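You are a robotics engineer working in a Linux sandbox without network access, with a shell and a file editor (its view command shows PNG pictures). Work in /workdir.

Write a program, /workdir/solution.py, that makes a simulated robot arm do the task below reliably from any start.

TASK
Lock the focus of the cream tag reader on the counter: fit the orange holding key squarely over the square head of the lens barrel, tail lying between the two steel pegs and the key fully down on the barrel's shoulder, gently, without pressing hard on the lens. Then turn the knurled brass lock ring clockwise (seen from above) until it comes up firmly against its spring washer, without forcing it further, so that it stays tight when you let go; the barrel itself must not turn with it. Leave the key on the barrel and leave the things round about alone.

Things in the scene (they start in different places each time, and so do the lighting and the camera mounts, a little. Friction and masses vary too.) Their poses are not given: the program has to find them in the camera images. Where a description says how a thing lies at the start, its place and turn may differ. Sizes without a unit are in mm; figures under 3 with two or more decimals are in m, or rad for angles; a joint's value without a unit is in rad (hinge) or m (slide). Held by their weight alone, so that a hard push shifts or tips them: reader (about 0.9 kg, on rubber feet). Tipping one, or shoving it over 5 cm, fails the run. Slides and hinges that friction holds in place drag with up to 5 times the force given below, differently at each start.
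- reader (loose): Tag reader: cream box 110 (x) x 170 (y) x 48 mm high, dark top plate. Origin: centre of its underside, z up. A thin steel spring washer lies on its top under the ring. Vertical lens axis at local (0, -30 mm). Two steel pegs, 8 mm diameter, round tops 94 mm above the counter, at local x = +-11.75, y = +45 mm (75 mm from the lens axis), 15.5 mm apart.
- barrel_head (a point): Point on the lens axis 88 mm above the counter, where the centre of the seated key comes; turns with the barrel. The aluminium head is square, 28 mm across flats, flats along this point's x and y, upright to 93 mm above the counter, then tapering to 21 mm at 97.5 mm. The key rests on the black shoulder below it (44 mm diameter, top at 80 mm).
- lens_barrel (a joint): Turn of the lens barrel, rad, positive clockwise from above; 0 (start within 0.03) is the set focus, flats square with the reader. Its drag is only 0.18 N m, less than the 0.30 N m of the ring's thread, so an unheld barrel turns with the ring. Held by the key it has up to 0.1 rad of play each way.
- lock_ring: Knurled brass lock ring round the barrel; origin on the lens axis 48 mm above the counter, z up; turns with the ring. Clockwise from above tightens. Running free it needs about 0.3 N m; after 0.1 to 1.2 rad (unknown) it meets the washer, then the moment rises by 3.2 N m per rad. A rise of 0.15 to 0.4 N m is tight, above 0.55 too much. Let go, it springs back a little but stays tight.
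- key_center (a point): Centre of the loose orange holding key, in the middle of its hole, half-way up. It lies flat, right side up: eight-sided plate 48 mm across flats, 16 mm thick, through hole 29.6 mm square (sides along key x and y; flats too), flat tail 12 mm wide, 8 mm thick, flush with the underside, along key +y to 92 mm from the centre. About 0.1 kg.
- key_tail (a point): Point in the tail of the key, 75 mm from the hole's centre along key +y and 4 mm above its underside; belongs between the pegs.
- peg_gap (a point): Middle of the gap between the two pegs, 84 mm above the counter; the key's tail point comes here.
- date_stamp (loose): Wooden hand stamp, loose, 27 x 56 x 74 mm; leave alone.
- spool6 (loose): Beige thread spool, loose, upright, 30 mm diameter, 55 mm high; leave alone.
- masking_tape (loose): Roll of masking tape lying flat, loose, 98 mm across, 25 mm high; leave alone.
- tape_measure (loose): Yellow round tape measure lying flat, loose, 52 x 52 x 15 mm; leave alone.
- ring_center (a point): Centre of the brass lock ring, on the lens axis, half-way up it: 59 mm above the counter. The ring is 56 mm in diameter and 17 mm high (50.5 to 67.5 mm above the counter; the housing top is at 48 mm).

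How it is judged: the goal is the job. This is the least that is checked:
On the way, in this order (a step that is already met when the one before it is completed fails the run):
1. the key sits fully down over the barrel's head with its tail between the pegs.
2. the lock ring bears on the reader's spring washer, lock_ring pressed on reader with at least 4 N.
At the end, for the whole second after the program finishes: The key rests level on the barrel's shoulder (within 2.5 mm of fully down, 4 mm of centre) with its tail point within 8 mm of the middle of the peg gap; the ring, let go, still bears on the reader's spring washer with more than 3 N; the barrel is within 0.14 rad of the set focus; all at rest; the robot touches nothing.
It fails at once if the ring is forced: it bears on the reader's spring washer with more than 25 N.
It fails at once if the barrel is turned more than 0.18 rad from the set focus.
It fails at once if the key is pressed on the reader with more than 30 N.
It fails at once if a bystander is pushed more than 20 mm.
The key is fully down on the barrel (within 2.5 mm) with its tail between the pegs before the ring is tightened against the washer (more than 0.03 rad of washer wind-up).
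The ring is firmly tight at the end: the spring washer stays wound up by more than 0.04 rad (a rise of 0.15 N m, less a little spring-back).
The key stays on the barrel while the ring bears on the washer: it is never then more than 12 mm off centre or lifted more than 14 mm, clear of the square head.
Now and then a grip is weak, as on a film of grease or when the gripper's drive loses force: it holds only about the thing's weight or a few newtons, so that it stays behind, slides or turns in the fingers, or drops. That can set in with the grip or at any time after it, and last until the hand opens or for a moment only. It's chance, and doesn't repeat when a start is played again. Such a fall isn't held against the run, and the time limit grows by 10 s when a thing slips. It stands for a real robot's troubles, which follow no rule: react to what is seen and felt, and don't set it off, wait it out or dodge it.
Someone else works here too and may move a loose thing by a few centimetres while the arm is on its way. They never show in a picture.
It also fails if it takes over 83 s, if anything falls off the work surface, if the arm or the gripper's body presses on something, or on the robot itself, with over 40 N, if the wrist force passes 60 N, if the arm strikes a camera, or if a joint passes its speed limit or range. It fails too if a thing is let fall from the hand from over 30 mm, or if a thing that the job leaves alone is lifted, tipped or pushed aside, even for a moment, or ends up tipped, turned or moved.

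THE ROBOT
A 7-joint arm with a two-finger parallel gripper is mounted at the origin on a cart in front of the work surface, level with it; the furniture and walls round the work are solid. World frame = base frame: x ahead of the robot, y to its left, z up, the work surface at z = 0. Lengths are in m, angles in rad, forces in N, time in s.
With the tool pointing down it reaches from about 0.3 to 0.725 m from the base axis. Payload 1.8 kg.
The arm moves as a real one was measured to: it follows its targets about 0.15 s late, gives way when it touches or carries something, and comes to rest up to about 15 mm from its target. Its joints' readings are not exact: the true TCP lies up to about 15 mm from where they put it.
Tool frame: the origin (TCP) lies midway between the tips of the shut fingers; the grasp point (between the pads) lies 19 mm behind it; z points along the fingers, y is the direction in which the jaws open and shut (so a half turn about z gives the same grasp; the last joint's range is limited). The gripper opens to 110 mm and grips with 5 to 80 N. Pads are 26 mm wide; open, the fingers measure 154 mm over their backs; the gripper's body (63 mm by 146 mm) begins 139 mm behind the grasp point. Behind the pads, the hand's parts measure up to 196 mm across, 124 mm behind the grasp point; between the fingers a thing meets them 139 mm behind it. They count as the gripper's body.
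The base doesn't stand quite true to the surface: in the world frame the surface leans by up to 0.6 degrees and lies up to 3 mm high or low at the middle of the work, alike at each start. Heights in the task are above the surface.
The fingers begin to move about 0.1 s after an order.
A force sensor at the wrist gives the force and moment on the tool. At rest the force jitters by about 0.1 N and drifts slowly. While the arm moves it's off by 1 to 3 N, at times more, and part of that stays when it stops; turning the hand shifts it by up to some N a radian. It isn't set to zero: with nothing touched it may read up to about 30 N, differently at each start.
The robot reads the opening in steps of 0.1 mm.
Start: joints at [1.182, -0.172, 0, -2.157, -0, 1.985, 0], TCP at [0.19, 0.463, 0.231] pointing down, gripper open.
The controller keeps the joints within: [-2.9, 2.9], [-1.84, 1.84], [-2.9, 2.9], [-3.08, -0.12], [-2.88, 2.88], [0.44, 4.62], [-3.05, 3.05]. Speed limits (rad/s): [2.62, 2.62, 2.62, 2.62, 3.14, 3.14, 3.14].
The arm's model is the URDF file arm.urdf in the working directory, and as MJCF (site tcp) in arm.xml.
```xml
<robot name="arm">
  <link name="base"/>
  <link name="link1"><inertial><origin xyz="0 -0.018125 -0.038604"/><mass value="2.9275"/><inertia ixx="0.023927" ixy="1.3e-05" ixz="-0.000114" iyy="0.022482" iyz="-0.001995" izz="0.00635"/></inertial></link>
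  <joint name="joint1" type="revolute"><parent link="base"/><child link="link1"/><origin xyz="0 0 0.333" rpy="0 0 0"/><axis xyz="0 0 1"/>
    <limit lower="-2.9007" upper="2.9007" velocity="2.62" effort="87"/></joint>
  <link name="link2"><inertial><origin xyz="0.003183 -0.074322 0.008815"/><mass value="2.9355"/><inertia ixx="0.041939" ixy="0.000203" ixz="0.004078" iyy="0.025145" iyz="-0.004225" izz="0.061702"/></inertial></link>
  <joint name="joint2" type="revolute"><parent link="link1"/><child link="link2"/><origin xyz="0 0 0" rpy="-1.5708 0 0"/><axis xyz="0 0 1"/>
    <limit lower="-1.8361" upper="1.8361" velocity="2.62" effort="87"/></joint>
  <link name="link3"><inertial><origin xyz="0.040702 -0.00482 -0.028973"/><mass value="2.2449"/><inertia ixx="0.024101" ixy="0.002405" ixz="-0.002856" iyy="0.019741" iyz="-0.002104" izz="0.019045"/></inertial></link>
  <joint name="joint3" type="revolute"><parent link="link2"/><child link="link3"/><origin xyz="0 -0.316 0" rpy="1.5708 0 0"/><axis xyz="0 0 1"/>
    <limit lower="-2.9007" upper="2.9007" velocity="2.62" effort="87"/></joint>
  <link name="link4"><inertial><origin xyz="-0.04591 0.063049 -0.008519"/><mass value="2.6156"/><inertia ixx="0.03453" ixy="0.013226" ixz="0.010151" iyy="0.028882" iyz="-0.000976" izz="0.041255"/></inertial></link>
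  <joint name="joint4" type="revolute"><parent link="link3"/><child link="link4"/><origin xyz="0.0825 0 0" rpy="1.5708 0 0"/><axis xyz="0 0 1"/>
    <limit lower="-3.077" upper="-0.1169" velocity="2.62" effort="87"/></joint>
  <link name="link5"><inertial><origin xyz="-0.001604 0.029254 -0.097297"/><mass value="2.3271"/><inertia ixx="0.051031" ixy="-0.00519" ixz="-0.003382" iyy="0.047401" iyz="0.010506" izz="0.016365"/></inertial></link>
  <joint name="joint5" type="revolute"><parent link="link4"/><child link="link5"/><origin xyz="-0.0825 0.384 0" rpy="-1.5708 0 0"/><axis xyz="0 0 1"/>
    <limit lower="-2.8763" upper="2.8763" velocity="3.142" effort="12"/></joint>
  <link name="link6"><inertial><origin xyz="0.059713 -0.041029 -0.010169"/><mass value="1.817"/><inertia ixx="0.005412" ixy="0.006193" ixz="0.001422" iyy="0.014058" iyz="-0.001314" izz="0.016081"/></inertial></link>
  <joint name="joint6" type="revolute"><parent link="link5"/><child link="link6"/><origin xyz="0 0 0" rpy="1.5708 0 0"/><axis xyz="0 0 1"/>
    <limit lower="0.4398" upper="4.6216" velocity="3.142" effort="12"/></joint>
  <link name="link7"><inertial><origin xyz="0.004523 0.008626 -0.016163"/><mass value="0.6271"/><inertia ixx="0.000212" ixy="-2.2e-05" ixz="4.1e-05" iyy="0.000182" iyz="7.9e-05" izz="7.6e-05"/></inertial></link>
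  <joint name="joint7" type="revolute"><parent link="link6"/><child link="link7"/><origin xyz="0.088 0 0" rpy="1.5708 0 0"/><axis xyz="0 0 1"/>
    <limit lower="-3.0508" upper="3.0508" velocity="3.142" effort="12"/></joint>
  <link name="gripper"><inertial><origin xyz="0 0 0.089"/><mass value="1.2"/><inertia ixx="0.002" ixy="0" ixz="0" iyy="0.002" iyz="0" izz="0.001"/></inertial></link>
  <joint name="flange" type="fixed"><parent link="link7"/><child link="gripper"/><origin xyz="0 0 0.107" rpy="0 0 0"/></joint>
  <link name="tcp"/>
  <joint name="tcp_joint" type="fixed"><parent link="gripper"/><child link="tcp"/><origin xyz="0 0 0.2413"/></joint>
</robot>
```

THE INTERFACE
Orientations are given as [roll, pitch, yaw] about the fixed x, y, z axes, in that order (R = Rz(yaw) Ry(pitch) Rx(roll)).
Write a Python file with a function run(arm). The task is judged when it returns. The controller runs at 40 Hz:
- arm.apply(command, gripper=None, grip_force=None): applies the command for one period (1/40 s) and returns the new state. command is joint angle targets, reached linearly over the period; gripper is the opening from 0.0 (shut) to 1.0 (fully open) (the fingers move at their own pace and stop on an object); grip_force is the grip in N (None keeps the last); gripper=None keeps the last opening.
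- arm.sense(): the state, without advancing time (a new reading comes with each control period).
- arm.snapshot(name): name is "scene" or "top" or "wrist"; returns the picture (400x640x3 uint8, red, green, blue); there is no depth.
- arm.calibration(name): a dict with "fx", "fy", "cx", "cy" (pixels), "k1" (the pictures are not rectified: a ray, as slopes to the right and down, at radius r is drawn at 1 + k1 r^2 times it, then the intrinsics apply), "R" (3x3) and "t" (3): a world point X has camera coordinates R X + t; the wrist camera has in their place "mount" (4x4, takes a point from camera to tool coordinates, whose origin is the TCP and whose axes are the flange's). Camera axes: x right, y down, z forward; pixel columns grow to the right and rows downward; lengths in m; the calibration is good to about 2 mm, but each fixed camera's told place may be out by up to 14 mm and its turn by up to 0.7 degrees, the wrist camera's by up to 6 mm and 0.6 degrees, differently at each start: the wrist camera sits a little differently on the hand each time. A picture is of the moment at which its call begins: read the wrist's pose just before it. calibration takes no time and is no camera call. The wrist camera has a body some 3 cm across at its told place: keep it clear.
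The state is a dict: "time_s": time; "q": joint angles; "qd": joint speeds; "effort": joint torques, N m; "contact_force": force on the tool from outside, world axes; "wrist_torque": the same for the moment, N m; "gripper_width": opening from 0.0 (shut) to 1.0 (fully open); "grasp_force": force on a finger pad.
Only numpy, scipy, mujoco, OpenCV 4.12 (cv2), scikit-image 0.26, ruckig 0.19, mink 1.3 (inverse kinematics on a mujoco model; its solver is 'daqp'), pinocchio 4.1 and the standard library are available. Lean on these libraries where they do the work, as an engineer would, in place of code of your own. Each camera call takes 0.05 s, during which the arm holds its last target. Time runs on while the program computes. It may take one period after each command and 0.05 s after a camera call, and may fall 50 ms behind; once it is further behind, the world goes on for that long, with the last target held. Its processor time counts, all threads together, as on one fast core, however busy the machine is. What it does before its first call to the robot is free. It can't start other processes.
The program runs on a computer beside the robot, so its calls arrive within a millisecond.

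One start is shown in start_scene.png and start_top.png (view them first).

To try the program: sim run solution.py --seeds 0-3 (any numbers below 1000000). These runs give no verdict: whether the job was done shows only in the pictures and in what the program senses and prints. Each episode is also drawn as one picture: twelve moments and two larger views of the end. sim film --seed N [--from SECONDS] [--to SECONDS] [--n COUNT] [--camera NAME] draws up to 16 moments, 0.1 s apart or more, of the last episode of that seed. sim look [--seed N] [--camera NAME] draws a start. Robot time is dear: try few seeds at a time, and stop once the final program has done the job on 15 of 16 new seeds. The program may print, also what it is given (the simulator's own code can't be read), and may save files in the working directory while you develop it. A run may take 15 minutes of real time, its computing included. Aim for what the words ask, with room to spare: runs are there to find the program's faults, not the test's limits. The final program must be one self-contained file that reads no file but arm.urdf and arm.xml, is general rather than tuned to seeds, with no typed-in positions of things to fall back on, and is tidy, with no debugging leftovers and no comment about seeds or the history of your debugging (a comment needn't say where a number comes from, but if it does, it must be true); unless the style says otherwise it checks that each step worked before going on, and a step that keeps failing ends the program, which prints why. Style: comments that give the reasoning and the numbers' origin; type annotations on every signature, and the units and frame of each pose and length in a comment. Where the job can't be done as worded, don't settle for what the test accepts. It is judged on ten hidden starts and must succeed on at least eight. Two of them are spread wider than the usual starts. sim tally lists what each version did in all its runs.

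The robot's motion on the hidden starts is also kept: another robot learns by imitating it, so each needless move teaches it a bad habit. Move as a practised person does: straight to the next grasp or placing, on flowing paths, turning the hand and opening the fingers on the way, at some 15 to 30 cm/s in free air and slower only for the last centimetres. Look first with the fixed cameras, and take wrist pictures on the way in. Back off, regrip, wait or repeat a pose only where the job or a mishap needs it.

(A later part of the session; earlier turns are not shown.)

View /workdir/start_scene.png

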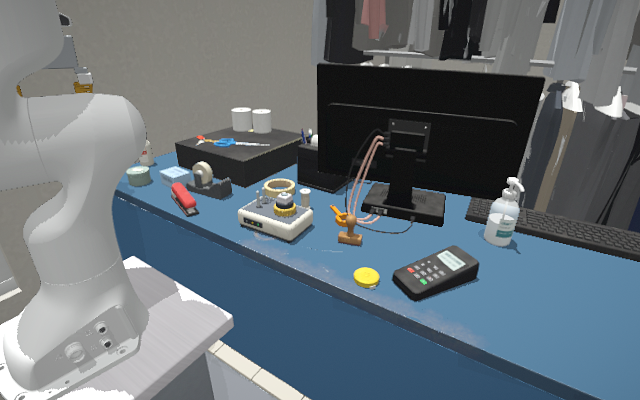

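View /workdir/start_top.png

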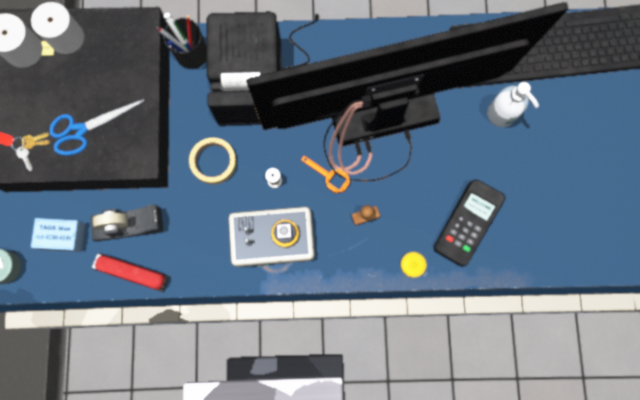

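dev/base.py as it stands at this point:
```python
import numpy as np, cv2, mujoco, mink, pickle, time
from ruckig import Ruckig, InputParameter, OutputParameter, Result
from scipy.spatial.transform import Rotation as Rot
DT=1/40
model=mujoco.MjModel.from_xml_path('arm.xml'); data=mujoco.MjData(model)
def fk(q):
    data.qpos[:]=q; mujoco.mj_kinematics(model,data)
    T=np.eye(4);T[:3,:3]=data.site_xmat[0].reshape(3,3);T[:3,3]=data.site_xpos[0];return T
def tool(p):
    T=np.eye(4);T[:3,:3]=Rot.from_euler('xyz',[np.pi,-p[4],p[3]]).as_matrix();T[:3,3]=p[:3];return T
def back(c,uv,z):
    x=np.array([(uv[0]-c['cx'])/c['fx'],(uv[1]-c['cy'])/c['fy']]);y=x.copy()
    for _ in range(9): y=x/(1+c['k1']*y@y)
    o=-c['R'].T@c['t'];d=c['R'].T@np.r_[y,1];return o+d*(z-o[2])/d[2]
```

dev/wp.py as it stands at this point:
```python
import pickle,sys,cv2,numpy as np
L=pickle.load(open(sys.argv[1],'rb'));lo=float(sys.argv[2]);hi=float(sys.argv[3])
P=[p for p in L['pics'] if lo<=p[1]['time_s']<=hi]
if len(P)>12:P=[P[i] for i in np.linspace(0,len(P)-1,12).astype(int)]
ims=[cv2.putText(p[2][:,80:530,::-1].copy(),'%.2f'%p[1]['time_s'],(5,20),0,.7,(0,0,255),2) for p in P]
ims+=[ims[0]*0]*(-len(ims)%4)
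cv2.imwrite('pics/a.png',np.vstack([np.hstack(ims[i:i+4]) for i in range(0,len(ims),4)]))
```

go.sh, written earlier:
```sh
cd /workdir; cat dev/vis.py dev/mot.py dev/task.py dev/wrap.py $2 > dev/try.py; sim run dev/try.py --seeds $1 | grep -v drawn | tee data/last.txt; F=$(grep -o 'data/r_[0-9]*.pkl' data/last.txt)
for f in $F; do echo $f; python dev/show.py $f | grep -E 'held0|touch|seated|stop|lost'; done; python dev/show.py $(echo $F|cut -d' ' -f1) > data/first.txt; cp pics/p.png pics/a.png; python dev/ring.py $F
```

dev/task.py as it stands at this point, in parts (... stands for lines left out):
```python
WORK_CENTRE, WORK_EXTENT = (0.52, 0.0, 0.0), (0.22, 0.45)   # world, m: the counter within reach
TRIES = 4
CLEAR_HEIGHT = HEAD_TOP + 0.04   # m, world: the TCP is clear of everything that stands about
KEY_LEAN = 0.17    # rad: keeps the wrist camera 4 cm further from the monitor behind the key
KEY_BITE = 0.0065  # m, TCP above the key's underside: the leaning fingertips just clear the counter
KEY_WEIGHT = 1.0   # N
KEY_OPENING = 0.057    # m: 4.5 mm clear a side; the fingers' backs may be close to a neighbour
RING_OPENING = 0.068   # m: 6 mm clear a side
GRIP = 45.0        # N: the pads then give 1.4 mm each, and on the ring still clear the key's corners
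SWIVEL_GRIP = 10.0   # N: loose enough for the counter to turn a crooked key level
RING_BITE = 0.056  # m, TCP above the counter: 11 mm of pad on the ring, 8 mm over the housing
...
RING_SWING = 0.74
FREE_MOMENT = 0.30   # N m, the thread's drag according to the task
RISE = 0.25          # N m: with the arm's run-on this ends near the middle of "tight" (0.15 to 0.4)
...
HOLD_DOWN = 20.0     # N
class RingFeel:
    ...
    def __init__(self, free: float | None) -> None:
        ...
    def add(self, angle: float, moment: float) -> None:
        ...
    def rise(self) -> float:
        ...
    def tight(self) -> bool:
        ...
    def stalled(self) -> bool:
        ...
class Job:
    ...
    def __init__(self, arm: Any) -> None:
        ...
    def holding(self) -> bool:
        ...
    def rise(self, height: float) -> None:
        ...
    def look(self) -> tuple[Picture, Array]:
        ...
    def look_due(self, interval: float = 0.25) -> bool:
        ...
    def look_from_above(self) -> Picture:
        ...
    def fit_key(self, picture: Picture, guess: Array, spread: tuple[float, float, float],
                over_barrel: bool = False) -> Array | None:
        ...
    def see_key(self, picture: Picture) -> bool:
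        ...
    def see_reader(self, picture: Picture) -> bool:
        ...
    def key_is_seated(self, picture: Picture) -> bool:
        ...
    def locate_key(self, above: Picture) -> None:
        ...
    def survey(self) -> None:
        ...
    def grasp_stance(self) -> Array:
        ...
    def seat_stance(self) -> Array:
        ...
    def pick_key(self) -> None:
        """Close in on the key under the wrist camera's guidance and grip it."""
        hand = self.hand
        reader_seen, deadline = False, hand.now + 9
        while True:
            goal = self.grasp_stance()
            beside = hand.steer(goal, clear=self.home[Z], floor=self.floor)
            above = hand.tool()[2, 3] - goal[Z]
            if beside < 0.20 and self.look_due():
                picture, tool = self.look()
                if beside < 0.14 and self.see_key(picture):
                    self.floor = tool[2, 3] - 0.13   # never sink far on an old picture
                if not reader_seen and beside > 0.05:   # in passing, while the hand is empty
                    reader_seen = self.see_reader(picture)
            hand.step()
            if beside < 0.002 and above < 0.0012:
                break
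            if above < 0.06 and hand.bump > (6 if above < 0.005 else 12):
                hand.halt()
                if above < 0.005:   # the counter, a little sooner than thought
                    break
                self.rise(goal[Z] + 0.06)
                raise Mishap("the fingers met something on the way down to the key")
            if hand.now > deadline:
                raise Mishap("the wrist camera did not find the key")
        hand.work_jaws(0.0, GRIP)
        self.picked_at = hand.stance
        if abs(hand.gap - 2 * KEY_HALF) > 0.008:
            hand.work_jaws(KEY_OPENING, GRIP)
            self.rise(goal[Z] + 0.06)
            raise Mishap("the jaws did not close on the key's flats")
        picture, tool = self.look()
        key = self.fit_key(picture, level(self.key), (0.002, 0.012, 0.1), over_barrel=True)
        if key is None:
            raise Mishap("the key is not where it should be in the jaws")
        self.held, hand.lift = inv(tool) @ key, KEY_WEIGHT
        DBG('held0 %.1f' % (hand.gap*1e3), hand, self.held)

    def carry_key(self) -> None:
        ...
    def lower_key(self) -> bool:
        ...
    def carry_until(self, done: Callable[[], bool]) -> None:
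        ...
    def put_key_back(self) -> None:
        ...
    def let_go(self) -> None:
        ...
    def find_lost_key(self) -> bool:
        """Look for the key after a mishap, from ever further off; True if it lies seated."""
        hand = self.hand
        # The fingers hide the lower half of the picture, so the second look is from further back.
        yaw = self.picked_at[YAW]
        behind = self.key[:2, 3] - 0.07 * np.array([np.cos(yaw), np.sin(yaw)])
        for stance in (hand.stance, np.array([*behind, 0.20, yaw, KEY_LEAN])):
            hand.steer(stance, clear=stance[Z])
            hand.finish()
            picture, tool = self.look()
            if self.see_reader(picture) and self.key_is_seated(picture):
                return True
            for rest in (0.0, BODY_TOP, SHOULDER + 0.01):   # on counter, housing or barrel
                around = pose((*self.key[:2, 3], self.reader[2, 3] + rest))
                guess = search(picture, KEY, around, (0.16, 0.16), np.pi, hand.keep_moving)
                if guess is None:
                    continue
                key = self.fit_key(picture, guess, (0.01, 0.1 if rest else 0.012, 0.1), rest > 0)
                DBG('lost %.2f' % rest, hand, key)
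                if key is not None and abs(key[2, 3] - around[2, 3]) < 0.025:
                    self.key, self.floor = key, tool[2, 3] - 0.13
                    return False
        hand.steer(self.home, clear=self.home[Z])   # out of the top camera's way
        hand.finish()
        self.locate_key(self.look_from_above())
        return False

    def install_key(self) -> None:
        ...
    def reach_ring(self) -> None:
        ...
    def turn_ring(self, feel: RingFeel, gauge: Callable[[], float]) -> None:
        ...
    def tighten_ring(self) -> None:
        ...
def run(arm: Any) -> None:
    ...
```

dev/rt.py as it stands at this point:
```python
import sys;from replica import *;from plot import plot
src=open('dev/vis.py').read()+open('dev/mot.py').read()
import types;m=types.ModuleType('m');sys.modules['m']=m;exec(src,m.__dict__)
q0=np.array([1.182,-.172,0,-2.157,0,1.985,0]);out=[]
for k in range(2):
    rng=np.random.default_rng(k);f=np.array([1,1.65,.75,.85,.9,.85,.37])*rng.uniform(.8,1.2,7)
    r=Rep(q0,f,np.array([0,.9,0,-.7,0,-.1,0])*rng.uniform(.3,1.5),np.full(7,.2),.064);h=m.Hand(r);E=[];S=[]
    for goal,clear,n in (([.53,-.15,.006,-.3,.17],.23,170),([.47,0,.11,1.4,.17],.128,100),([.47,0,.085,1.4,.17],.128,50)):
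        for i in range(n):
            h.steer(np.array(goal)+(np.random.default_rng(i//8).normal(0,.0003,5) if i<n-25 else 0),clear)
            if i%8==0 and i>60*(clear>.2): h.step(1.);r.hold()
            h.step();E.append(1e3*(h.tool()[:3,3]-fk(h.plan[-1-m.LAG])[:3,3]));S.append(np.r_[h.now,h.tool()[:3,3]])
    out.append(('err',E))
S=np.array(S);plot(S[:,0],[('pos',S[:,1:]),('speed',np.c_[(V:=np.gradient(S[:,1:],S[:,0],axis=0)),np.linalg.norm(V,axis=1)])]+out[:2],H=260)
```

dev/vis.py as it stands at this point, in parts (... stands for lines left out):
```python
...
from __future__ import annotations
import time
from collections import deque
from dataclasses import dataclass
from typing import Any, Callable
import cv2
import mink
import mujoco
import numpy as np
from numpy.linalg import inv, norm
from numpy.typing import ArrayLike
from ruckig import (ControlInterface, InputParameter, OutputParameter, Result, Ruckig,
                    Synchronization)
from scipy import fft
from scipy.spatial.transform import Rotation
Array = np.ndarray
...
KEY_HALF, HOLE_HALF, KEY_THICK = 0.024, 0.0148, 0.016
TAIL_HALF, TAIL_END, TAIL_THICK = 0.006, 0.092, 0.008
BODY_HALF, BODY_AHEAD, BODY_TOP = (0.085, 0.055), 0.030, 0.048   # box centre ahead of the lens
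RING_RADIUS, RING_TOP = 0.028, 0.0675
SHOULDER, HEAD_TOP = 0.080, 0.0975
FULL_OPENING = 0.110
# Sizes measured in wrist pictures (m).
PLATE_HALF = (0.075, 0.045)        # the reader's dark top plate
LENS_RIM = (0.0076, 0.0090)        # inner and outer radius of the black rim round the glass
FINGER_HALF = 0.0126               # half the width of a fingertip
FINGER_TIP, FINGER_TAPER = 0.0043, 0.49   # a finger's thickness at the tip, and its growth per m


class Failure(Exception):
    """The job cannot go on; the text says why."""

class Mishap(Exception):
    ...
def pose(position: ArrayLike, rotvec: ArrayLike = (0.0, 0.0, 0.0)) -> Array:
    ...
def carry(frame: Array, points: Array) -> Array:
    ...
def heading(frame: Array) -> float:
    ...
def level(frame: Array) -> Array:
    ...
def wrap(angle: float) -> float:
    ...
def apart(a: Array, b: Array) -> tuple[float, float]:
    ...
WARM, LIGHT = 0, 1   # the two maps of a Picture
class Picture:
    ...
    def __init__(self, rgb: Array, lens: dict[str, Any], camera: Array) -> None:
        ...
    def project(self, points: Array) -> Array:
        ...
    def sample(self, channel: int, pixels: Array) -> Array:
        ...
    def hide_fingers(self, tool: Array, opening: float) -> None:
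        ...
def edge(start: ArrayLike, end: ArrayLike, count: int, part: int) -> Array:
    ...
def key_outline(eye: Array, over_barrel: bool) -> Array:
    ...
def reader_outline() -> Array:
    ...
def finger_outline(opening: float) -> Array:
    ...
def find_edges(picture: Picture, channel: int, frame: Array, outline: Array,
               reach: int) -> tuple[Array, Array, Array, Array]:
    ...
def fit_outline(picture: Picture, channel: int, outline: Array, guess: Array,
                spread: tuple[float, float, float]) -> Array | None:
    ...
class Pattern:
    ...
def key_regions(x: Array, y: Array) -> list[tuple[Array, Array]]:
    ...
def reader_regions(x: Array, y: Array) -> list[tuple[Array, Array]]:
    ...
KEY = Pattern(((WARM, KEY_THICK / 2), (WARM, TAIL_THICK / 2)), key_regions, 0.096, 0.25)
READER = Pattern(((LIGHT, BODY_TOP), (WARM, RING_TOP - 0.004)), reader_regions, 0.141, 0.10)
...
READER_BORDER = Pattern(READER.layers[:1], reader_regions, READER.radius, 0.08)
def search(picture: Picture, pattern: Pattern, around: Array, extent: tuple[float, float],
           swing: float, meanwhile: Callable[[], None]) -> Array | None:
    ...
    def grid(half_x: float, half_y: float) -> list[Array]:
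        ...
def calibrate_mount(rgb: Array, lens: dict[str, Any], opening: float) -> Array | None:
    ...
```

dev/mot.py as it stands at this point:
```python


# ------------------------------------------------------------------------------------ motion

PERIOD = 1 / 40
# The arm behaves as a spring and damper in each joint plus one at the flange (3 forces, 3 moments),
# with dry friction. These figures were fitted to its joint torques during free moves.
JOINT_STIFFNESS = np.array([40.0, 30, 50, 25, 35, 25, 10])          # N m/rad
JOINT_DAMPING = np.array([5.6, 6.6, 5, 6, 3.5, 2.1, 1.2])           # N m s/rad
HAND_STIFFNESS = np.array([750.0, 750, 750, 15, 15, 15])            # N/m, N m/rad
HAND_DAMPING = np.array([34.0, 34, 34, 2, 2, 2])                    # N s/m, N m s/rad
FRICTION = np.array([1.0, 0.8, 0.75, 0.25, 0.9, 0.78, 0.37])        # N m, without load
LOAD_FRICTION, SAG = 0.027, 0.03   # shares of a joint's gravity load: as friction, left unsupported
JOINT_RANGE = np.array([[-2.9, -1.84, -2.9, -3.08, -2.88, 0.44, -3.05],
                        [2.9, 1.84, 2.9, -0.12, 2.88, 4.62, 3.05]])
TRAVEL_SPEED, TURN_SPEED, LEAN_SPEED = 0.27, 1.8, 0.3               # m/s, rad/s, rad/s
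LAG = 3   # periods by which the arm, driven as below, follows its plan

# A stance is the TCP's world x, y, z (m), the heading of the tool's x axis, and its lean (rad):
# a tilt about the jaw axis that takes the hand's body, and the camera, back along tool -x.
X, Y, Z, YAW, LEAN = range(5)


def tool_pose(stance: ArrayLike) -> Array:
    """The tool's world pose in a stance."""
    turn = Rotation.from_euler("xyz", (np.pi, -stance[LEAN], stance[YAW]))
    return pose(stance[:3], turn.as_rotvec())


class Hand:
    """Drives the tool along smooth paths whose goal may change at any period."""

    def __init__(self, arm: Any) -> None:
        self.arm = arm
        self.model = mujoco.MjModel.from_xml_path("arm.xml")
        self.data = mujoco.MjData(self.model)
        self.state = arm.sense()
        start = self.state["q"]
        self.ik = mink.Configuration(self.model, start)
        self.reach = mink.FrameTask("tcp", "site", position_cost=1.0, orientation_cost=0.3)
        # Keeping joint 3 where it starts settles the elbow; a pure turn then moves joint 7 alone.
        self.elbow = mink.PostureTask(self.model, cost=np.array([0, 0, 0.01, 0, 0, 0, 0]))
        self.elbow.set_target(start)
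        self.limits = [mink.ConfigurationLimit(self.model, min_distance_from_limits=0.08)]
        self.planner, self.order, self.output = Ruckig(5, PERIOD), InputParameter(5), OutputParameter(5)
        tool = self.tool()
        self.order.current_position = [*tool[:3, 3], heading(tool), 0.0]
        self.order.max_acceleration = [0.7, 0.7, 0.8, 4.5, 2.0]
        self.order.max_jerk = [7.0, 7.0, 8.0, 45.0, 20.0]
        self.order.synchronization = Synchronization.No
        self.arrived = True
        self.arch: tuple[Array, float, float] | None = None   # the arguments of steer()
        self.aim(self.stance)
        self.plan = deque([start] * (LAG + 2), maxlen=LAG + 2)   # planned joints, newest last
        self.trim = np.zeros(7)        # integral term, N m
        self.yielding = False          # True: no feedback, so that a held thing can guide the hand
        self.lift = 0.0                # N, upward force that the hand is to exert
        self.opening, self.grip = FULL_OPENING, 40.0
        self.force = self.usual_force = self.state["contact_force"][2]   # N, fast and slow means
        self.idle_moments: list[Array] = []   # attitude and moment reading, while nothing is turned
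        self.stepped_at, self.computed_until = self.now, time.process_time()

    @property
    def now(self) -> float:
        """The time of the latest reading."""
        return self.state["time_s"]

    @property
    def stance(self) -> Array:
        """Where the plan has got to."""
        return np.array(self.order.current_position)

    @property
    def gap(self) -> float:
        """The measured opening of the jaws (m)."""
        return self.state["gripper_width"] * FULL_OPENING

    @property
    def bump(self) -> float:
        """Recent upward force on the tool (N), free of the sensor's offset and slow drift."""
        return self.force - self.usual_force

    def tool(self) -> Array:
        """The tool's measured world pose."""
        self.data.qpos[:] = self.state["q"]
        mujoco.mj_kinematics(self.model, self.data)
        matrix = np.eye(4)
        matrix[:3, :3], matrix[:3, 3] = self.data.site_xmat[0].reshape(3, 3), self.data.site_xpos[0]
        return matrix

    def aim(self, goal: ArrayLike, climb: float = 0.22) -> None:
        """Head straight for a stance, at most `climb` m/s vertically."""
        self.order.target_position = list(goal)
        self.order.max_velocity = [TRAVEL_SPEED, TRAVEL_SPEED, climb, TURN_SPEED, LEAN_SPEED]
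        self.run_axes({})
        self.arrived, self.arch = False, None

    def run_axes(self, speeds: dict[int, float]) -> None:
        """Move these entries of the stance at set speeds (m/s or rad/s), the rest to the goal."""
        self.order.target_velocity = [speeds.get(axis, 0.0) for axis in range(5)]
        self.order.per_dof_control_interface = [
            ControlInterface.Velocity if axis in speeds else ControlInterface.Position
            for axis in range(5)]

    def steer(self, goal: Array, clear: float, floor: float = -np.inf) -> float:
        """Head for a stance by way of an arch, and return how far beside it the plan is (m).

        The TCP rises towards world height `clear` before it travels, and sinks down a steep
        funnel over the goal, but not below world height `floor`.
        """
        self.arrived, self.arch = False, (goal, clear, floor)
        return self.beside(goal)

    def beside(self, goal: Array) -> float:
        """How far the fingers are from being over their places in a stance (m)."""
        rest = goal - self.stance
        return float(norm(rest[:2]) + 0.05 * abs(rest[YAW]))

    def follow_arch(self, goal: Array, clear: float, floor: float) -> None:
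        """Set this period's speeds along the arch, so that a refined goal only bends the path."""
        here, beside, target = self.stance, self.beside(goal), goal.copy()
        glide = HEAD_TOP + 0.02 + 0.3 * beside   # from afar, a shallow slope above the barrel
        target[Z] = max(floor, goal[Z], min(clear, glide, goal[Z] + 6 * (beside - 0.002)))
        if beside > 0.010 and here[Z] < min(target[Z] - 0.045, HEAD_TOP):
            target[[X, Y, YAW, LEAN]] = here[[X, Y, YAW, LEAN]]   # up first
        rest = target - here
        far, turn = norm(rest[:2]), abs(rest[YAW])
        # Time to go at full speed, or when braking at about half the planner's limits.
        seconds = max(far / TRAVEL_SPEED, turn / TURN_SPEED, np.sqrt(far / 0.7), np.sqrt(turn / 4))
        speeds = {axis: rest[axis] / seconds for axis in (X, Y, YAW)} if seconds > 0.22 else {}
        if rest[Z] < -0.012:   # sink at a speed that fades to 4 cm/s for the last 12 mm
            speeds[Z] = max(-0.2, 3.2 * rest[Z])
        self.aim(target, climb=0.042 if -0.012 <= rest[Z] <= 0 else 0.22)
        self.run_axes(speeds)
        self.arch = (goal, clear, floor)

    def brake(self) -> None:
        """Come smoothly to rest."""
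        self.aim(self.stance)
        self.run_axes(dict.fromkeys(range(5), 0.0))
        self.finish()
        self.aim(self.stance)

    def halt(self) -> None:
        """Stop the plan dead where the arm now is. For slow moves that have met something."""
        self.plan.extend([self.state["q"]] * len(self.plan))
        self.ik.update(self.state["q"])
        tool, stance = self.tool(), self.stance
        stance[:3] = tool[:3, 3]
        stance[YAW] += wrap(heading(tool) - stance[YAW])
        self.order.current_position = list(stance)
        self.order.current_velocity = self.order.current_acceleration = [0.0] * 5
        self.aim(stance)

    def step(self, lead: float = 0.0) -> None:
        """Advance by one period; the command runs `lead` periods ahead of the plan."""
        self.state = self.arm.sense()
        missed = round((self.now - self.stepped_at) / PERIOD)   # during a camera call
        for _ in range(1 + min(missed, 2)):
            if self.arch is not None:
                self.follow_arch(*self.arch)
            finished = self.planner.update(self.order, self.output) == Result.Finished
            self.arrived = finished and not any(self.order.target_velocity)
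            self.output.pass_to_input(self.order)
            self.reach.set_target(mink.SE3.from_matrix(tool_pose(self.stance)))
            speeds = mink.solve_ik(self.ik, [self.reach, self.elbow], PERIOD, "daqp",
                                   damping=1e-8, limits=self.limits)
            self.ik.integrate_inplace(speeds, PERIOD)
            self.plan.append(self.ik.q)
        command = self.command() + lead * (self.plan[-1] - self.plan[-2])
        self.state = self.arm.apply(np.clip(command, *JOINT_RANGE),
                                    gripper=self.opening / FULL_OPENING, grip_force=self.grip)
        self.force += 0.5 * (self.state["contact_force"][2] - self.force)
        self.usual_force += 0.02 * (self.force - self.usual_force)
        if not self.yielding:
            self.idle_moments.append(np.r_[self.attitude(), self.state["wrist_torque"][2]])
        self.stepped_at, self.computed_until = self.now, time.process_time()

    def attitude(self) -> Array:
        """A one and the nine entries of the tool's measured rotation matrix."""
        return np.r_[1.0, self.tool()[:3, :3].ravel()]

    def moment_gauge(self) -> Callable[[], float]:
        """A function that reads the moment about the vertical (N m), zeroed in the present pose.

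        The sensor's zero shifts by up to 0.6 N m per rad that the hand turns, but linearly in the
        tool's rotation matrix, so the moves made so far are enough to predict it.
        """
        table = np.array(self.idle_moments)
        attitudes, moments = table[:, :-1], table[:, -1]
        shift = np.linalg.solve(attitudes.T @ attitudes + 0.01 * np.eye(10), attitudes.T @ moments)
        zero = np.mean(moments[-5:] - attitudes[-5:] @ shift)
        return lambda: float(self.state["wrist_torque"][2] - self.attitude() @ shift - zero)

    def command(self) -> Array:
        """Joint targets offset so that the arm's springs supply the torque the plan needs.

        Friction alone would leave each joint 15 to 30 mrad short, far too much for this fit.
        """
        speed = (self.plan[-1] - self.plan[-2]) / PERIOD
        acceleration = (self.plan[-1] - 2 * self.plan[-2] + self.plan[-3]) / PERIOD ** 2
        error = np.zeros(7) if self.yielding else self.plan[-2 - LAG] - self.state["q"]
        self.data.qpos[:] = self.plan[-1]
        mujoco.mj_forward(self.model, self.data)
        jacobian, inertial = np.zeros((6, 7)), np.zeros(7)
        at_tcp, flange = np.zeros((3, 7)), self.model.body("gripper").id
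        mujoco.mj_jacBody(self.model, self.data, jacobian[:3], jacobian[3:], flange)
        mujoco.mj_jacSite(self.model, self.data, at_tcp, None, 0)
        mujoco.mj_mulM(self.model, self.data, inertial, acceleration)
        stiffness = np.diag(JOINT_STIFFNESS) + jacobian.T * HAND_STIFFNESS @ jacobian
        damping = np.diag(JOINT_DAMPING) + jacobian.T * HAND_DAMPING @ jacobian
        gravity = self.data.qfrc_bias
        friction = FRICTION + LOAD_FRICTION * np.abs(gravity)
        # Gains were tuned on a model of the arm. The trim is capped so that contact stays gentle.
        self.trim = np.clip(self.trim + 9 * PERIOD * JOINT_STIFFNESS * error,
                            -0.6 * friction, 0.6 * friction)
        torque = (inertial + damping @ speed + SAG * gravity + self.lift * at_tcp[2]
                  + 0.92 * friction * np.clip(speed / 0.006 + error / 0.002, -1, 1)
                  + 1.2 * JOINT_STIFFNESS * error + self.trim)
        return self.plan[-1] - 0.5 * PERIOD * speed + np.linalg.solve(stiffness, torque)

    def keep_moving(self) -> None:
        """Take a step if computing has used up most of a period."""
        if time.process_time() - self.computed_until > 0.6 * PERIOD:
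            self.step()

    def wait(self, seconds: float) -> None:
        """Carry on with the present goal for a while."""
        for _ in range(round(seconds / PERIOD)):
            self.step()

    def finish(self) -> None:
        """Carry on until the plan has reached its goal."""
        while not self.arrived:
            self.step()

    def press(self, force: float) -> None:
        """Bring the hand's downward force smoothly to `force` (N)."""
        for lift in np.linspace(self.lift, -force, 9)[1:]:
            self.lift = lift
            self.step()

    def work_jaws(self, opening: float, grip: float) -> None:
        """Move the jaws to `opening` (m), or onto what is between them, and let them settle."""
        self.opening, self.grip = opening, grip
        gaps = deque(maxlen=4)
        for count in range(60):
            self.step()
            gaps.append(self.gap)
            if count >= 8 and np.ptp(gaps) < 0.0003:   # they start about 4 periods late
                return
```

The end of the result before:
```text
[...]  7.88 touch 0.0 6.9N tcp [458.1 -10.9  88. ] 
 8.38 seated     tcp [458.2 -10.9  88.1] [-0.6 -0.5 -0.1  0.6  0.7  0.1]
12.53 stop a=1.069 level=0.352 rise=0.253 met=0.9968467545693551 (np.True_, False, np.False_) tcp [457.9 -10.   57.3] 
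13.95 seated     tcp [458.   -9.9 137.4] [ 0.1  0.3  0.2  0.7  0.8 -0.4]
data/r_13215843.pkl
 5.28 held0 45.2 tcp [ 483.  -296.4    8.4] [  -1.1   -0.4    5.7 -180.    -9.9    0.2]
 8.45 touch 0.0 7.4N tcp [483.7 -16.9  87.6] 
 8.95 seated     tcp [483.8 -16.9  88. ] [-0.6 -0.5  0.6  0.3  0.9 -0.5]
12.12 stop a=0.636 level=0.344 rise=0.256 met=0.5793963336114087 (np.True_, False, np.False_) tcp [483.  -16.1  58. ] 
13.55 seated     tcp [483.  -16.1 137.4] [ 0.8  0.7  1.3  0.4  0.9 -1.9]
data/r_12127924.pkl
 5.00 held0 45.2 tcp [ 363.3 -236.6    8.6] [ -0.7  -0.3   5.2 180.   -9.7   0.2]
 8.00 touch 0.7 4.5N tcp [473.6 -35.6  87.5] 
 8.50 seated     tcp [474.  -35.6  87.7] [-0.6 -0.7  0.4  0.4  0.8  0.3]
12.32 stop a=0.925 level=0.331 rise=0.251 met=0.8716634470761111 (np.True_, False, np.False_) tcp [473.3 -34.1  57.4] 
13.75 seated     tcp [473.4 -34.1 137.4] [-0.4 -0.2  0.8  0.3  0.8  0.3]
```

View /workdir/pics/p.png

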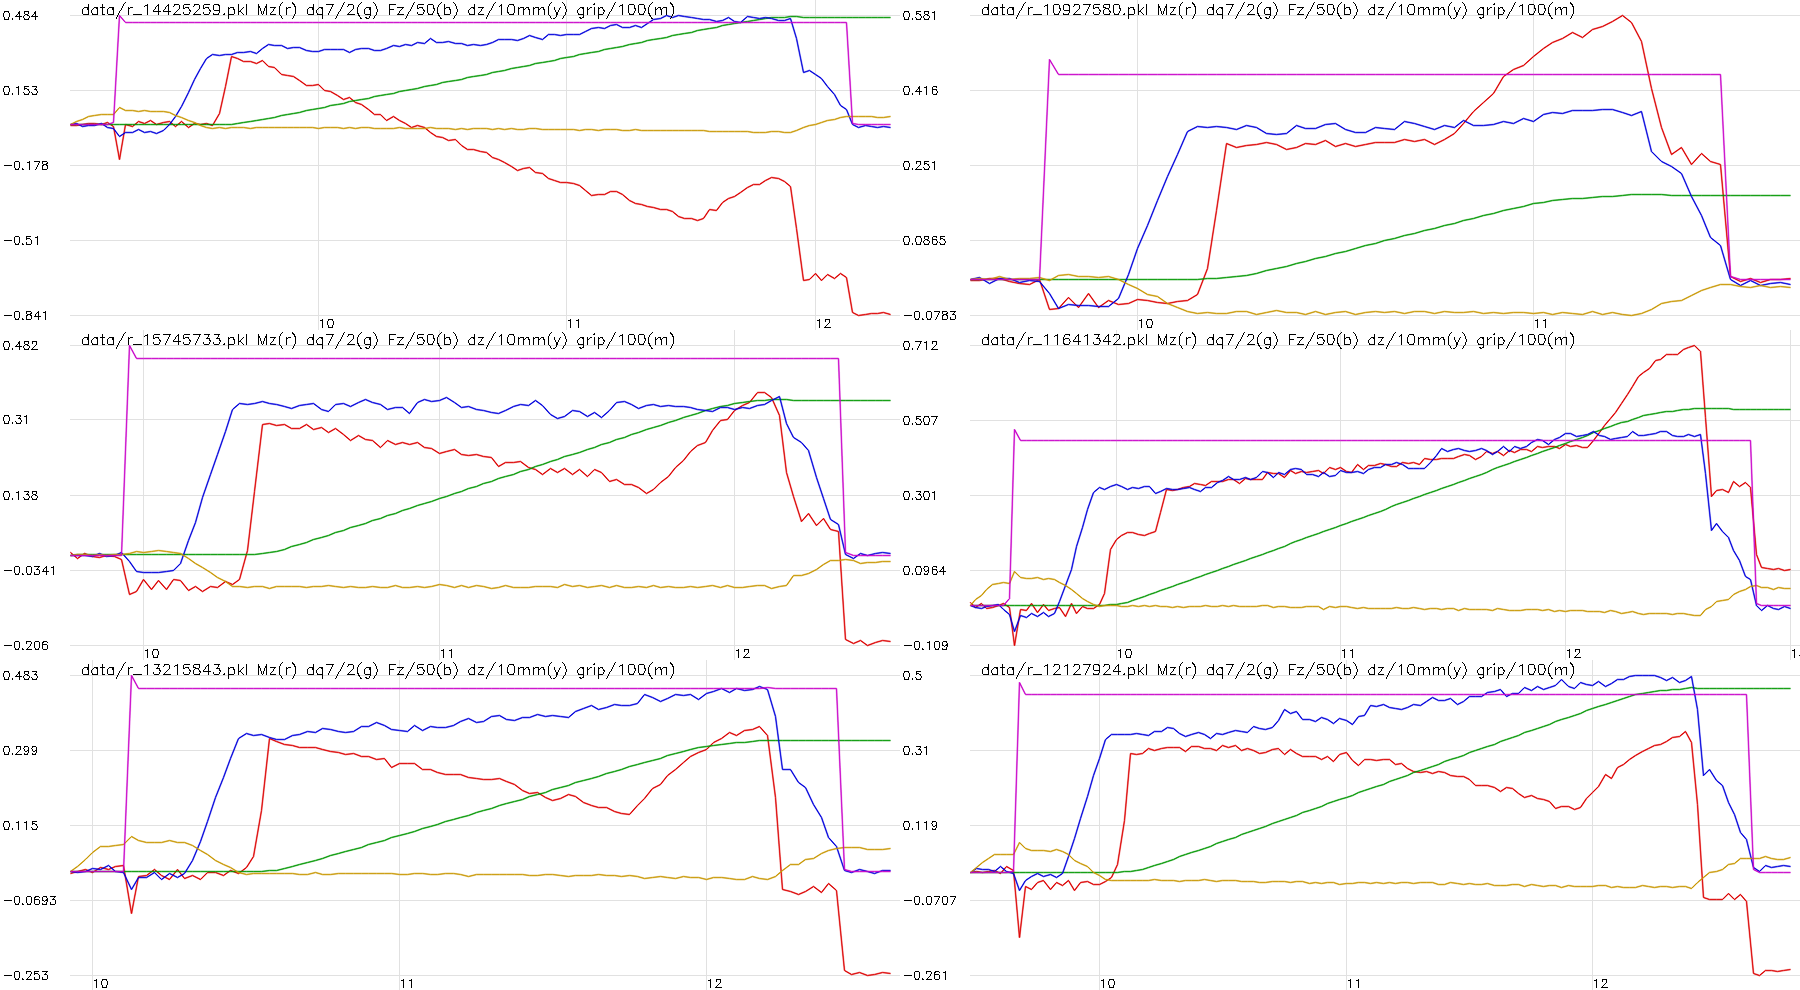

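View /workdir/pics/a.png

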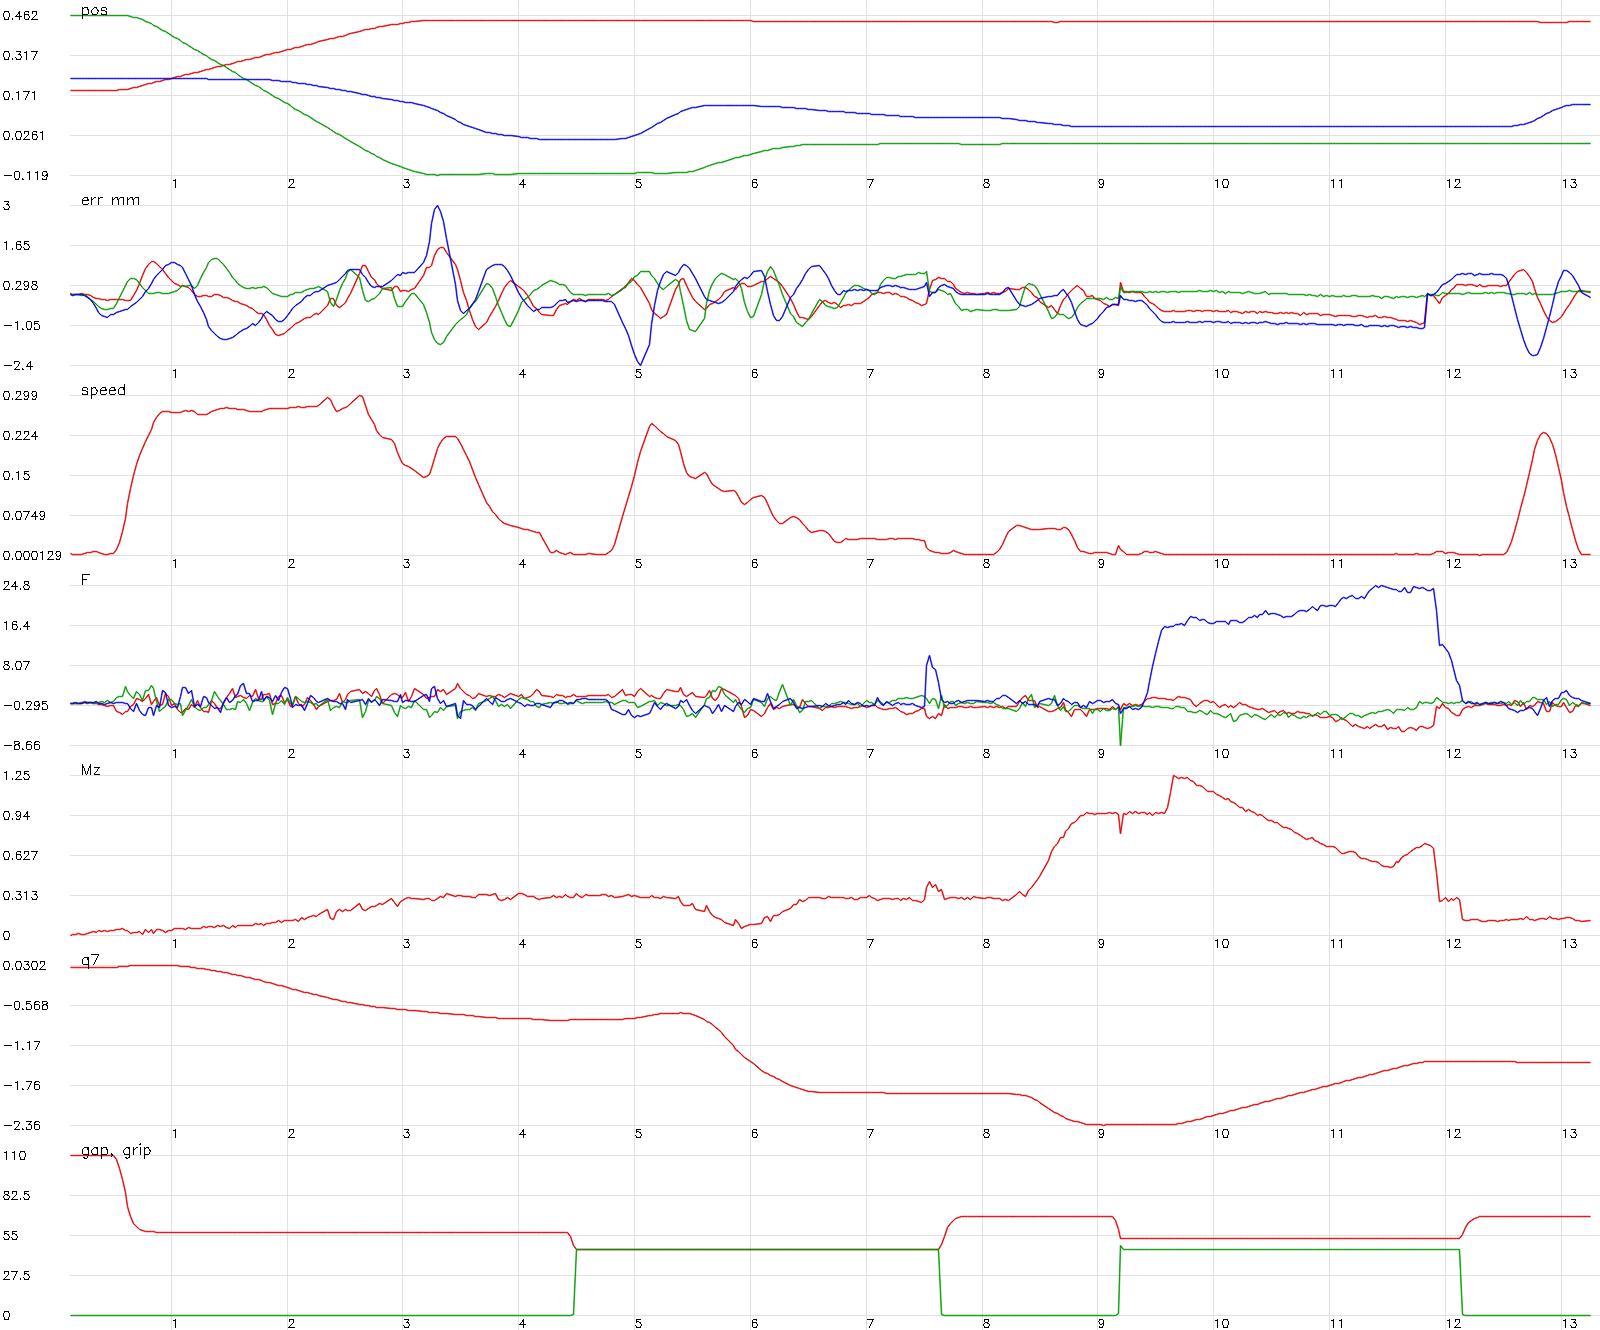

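```bash
cd /workdir; cat > dev/recheck.py <<'E'

_t=Job.tighten_ring
def _t2(self):
    _t(self);h=self.hand;h.wait(2.5)
    g=h.moment_gauge();h.yielding=True;h.work_jaws(0.,GRIP);h.press(HOLD_DOWN);y0=heading(h.tool());o=[]
    while g()<0.6 and y0-heading(h.tool())<.16:
        h.run_axes({YAW:-.08});h.step();o.append((y0-heading(h.tool()),g()))
    h.halt();h.press(0.);h.work_jaws(RING_OPENING,GRIP);h.yielding=False
    print('recheck',' '.join('%.3f:%.2f'%x for x in o[::2]))
Job.tighten_ring=_t2
E
bash dev/go.sh 169,154 dev/recheck.py | grep -E 'seed|recheck|stop|Done|Stop'
printf 'key 1.2 47.75 0.55\n' > data/fault.txt; bash dev/go.sh 26 dev/fault.py;  p=$(sim film --seed 26 --from 6 --to 14 --n 16 --camera wrist | grep -o '/workdir/pics/[^ ]*png'); cp $p pics/b.png
```

View /workdir/pics/b.png

```text
seed 169: ran (19.6 s)
    recheck -0.000:0.01 -0.000:0.01 0.001:0.13 0.004:0.35 0.005:0.37 0.007:0.37 0.010:0.38 0.013:0.39 0.016:0.40 0.020:0.41 0.023:0.41 0.027:0.42 0.031:0.44 0.034:0.48 0.037:0.51 0.040:0.56 0.043:0.56 0.046:0.57 0.049:0.58 0.052:0.59
    Done: the key is seated and the ring is tight.
seed 154: ran (19.02 s)
    recheck 0.000:-0.01 0.000:-0.02 0.001:0.12 0.004:0.34 0.005:0.43 0.006:0.51 0.007:0.55 0.009:0.56 0.011:0.56 0.014:0.58 0.017:0.59 0.021:0.59
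    Done: the key is seated and the ring is tight.
12.35 stop a=1.057 level=0.342 rise=0.253 met=1.0074318948550216 (np.True_, False, np.False_) tcp [458.   -9.9  57.4] 
12.18 stop a=0.631 level=0.327 rise=0.255 met=0.568590764385335 (np.True_, False, np.False_) tcp [483.1 -16.   57.9] 
seed 26: ran (24.37 s)
  peaks (forces smoothed over 0.04 s; joint_speed as a share of its limit): {'wrist_N': 20.22, 'joint_speed': 0.64}
  printed:
    fault key 1.2 47.75 0.55
    6.5 s: the key slipped in the jaws
    18.8 s: the ring is not tight yet, taking a fresh grip
    Done: the key is seated and the ring is tight.
    data/r_11289331.pkl
1 run
data/r_11289331.pkl
 4.85 held0 45.2 tcp [ 420.5 -209.5    9.4] [  -1.    -0.1    5.3 -179.9  -10.4   -0. ]
 7.60 seated     tcp [448.4 -73.8 127.2] 
 9.70 seated     tcp [ 371.1 -120.3  199.9] 
 9.80 lost 0.00  tcp [ 371.1 -120.3  199.9] [ 473.9 -243.2    9.1    0.     0.1    6.1]
12.30 held0 45.2 tcp [ 473.7 -238.8    8.3] [  -0.8   -0.3    5.5 -180.    -9.9    0.1]
15.45 touch 0.4 3.6N tcp [478.3 -62.   87.4] 
15.97 seated     tcp [478.6 -61.9  87.7] [-0.8 -0.6  0.9  0.4  0.7 -0. ]
18.25 stop a=0.201 level=0.325 rise=-0.322 met=None (np.False_, np.True_, np.False_) tcp [479.3 -59.6  55.3] 
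21.62 stop a=0.587 level=0.347 rise=0.259 met=0.5216016850824428 (np.True_, False, np.False_) tcp [478.6 -59.2  57.6] 
23.07 seated     tcp [478.7 -59.1 137.4] [ 0.8  0.1  1.4  0.3  0.7 -1.4]
```

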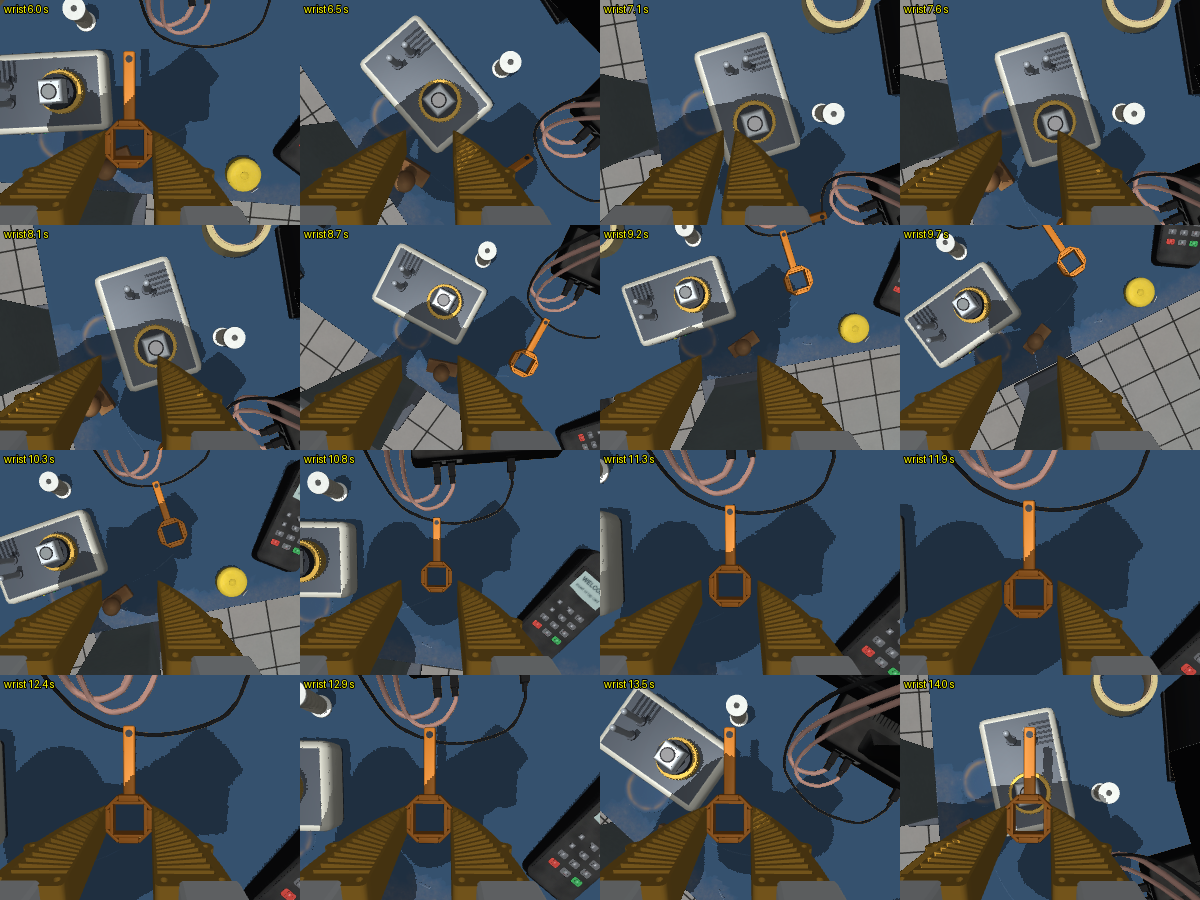

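```bash
cd /workdir; python - <<'E'
s=open('dev/task.py').read()
s=s.replace('''        self.held, hand.lift = inv(tool) @ key, KEY_WEIGHT
''','''        dot = picture.project(carry(key, np.array([[(TAIL_DOT, 0, TAIL_THICK)]])))
        DBG('held0 dot %.2f' % picture.sample(WARM, dot).item(), hand, None)
        if picture.sample(WARM, dot).item() > 0.3:   # orange where the grey dot should be
            hand.work_jaws(KEY_OPENING, GRIP)
            raise Failure("the key lies upside down")
        self.held, hand.lift = inv(tool) @ key, KEY_WEIGHT
''').replace("self.key[:2, 3] - 0.07 *","self.key[:2, 3] - 0.05 *")
open('dev/task.py','w').write(s)
s=open('dev/vis.py').read()
s=s.replace("FINGER_HALF = 0.0126","TAIL_DOT = 0.084                   # along the key's tail, the grey dot on its upper side\nFINGER_HALF = 0.0126")
open('dev/vis.py','w').write(s)
s=open('dev/mot.py').read();s=s.replace("shifts by up to 0.6 N m per rad","shifts by up to 1 N m per rad");open('dev/mot.py','w').write(s)
E
cat > dev/an19.py <<'E'
from base import fk,pickle;import glob;from vis import *
for f in glob.glob('data/r_*.pkl'):
    L=pickle.load(open(f,'rb'));W=L['wrist'];mount=calibrate_mount(L['pics'][1][2],W,.11)
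    P=[p for p in L['pics'] if p[0]=='wrist' and 40<p[1]['gripper_width']*110<47]
    n,s,im=P[0];p=Picture(im,W,mount);p.hide_fingers(np.eye(4),.045);held=pose((-.001,0,.0055))@pose((0,0,0),(0,-.174,0))@pose((0,0,0),(np.pi,0,0))
    k=fit_outline(p,WARM,key_outline(carry(inv(held),mount[:3,3]),True),held,(.002,.012,.1))
    print([round(p.sample(WARM,p.project(carry(k,np.array([[(x,0,.008)]])))).item(),2) for x in (.084,.074)],end=' ')
E
python dev/an19.py; echo
printf 'key 1.2 47.58 2.0\n' > data/fault.txt; bash dev/go.sh 27 dev/fault.py;  p=$(sim film --seed 27 --from 6 --to 14 --n 16 --camera scene | grep -o '/workdir/pics/[^ ]*png'); cp $p pics/b.png; python dev/wp.py $(grep -o 'data/r_[0-9]*.pkl' data/last.txt) 6 14
```

View /workdir/pics/b.png

```text
[-0.04, 0.33] [-0.05, 0.4] [-0.06, 0.45] [-0.04, 0.49] [-0.05, 0.46] [-0.06, 0.41] [-0.06, 0.46] [-0.03, 0.42] [-0.03, 0.55] [-0.06, 0.39] [-0.05, 0.52] [-0.01, 0.36] [-0.01, 0.39] [-0.03, 0.34] [-0.03, 0.5] [0.02, 0.46] [-0.04, 0.35] [-0.06, 0.46] [-0.07, 0.55] 
seed 27: ran (17.8 s)
  peaks (forces smoothed over 0.04 s; joint_speed as a share of its limit): {'wrist_N': 17.17, 'joint_speed': 0.65}; upsets: ['holding_key was moved 32 mm at 2.7 s']
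  printed:
    fault key 1.2 47.58 2.0
    5.4 s: the key dropped out of the jaws
    Done: the key is seated and the ring is tight.
    data/r_15395512.pkl
1 run
data/r_15395512.pkl
 5.08 held0 dot -0.07 tcp [ 446.8 -247.6    8.9] 
 5.08 held0 45.2 tcp [ 446.8 -247.6    8.9] [ -1.   -0.3   4.9 179.9 -10.    0.1]
 6.50 seated     tcp [ 446.6 -247.1   91.9] 
 6.62 lost 0.00  tcp [ 446.6 -247.1   91.8] [ 447.5 -245.1    3.7   -0.3   -0.3  -12.5]
 8.10 held0 dot -0.06 tcp [ 448.3 -243.3   10.5] 
 8.10 held0 42.8 tcp [ 448.3 -243.3   10.5] [  -2.    -0.3    6.2 -179.9  -10.3   -0.4]
11.25 touch 0.7 3.7N tcp [ 506.5 -146.8   89. ] 
11.78 seated     tcp [ 507.  -146.7   89.2] [-0.7 -0.7  0.8  0.5  0.9  0.2]
15.05 stop a=0.622 level=0.345 rise=0.253 met=0.5472460635311673 (np.True_, False, np.False_) tcp [ 507.2 -144.9   58.1] 
16.50 seated     tcp [ 507.2 -144.7  137.3] [ 0.5  0.   1.4  0.3  0.7 -1.2]
```

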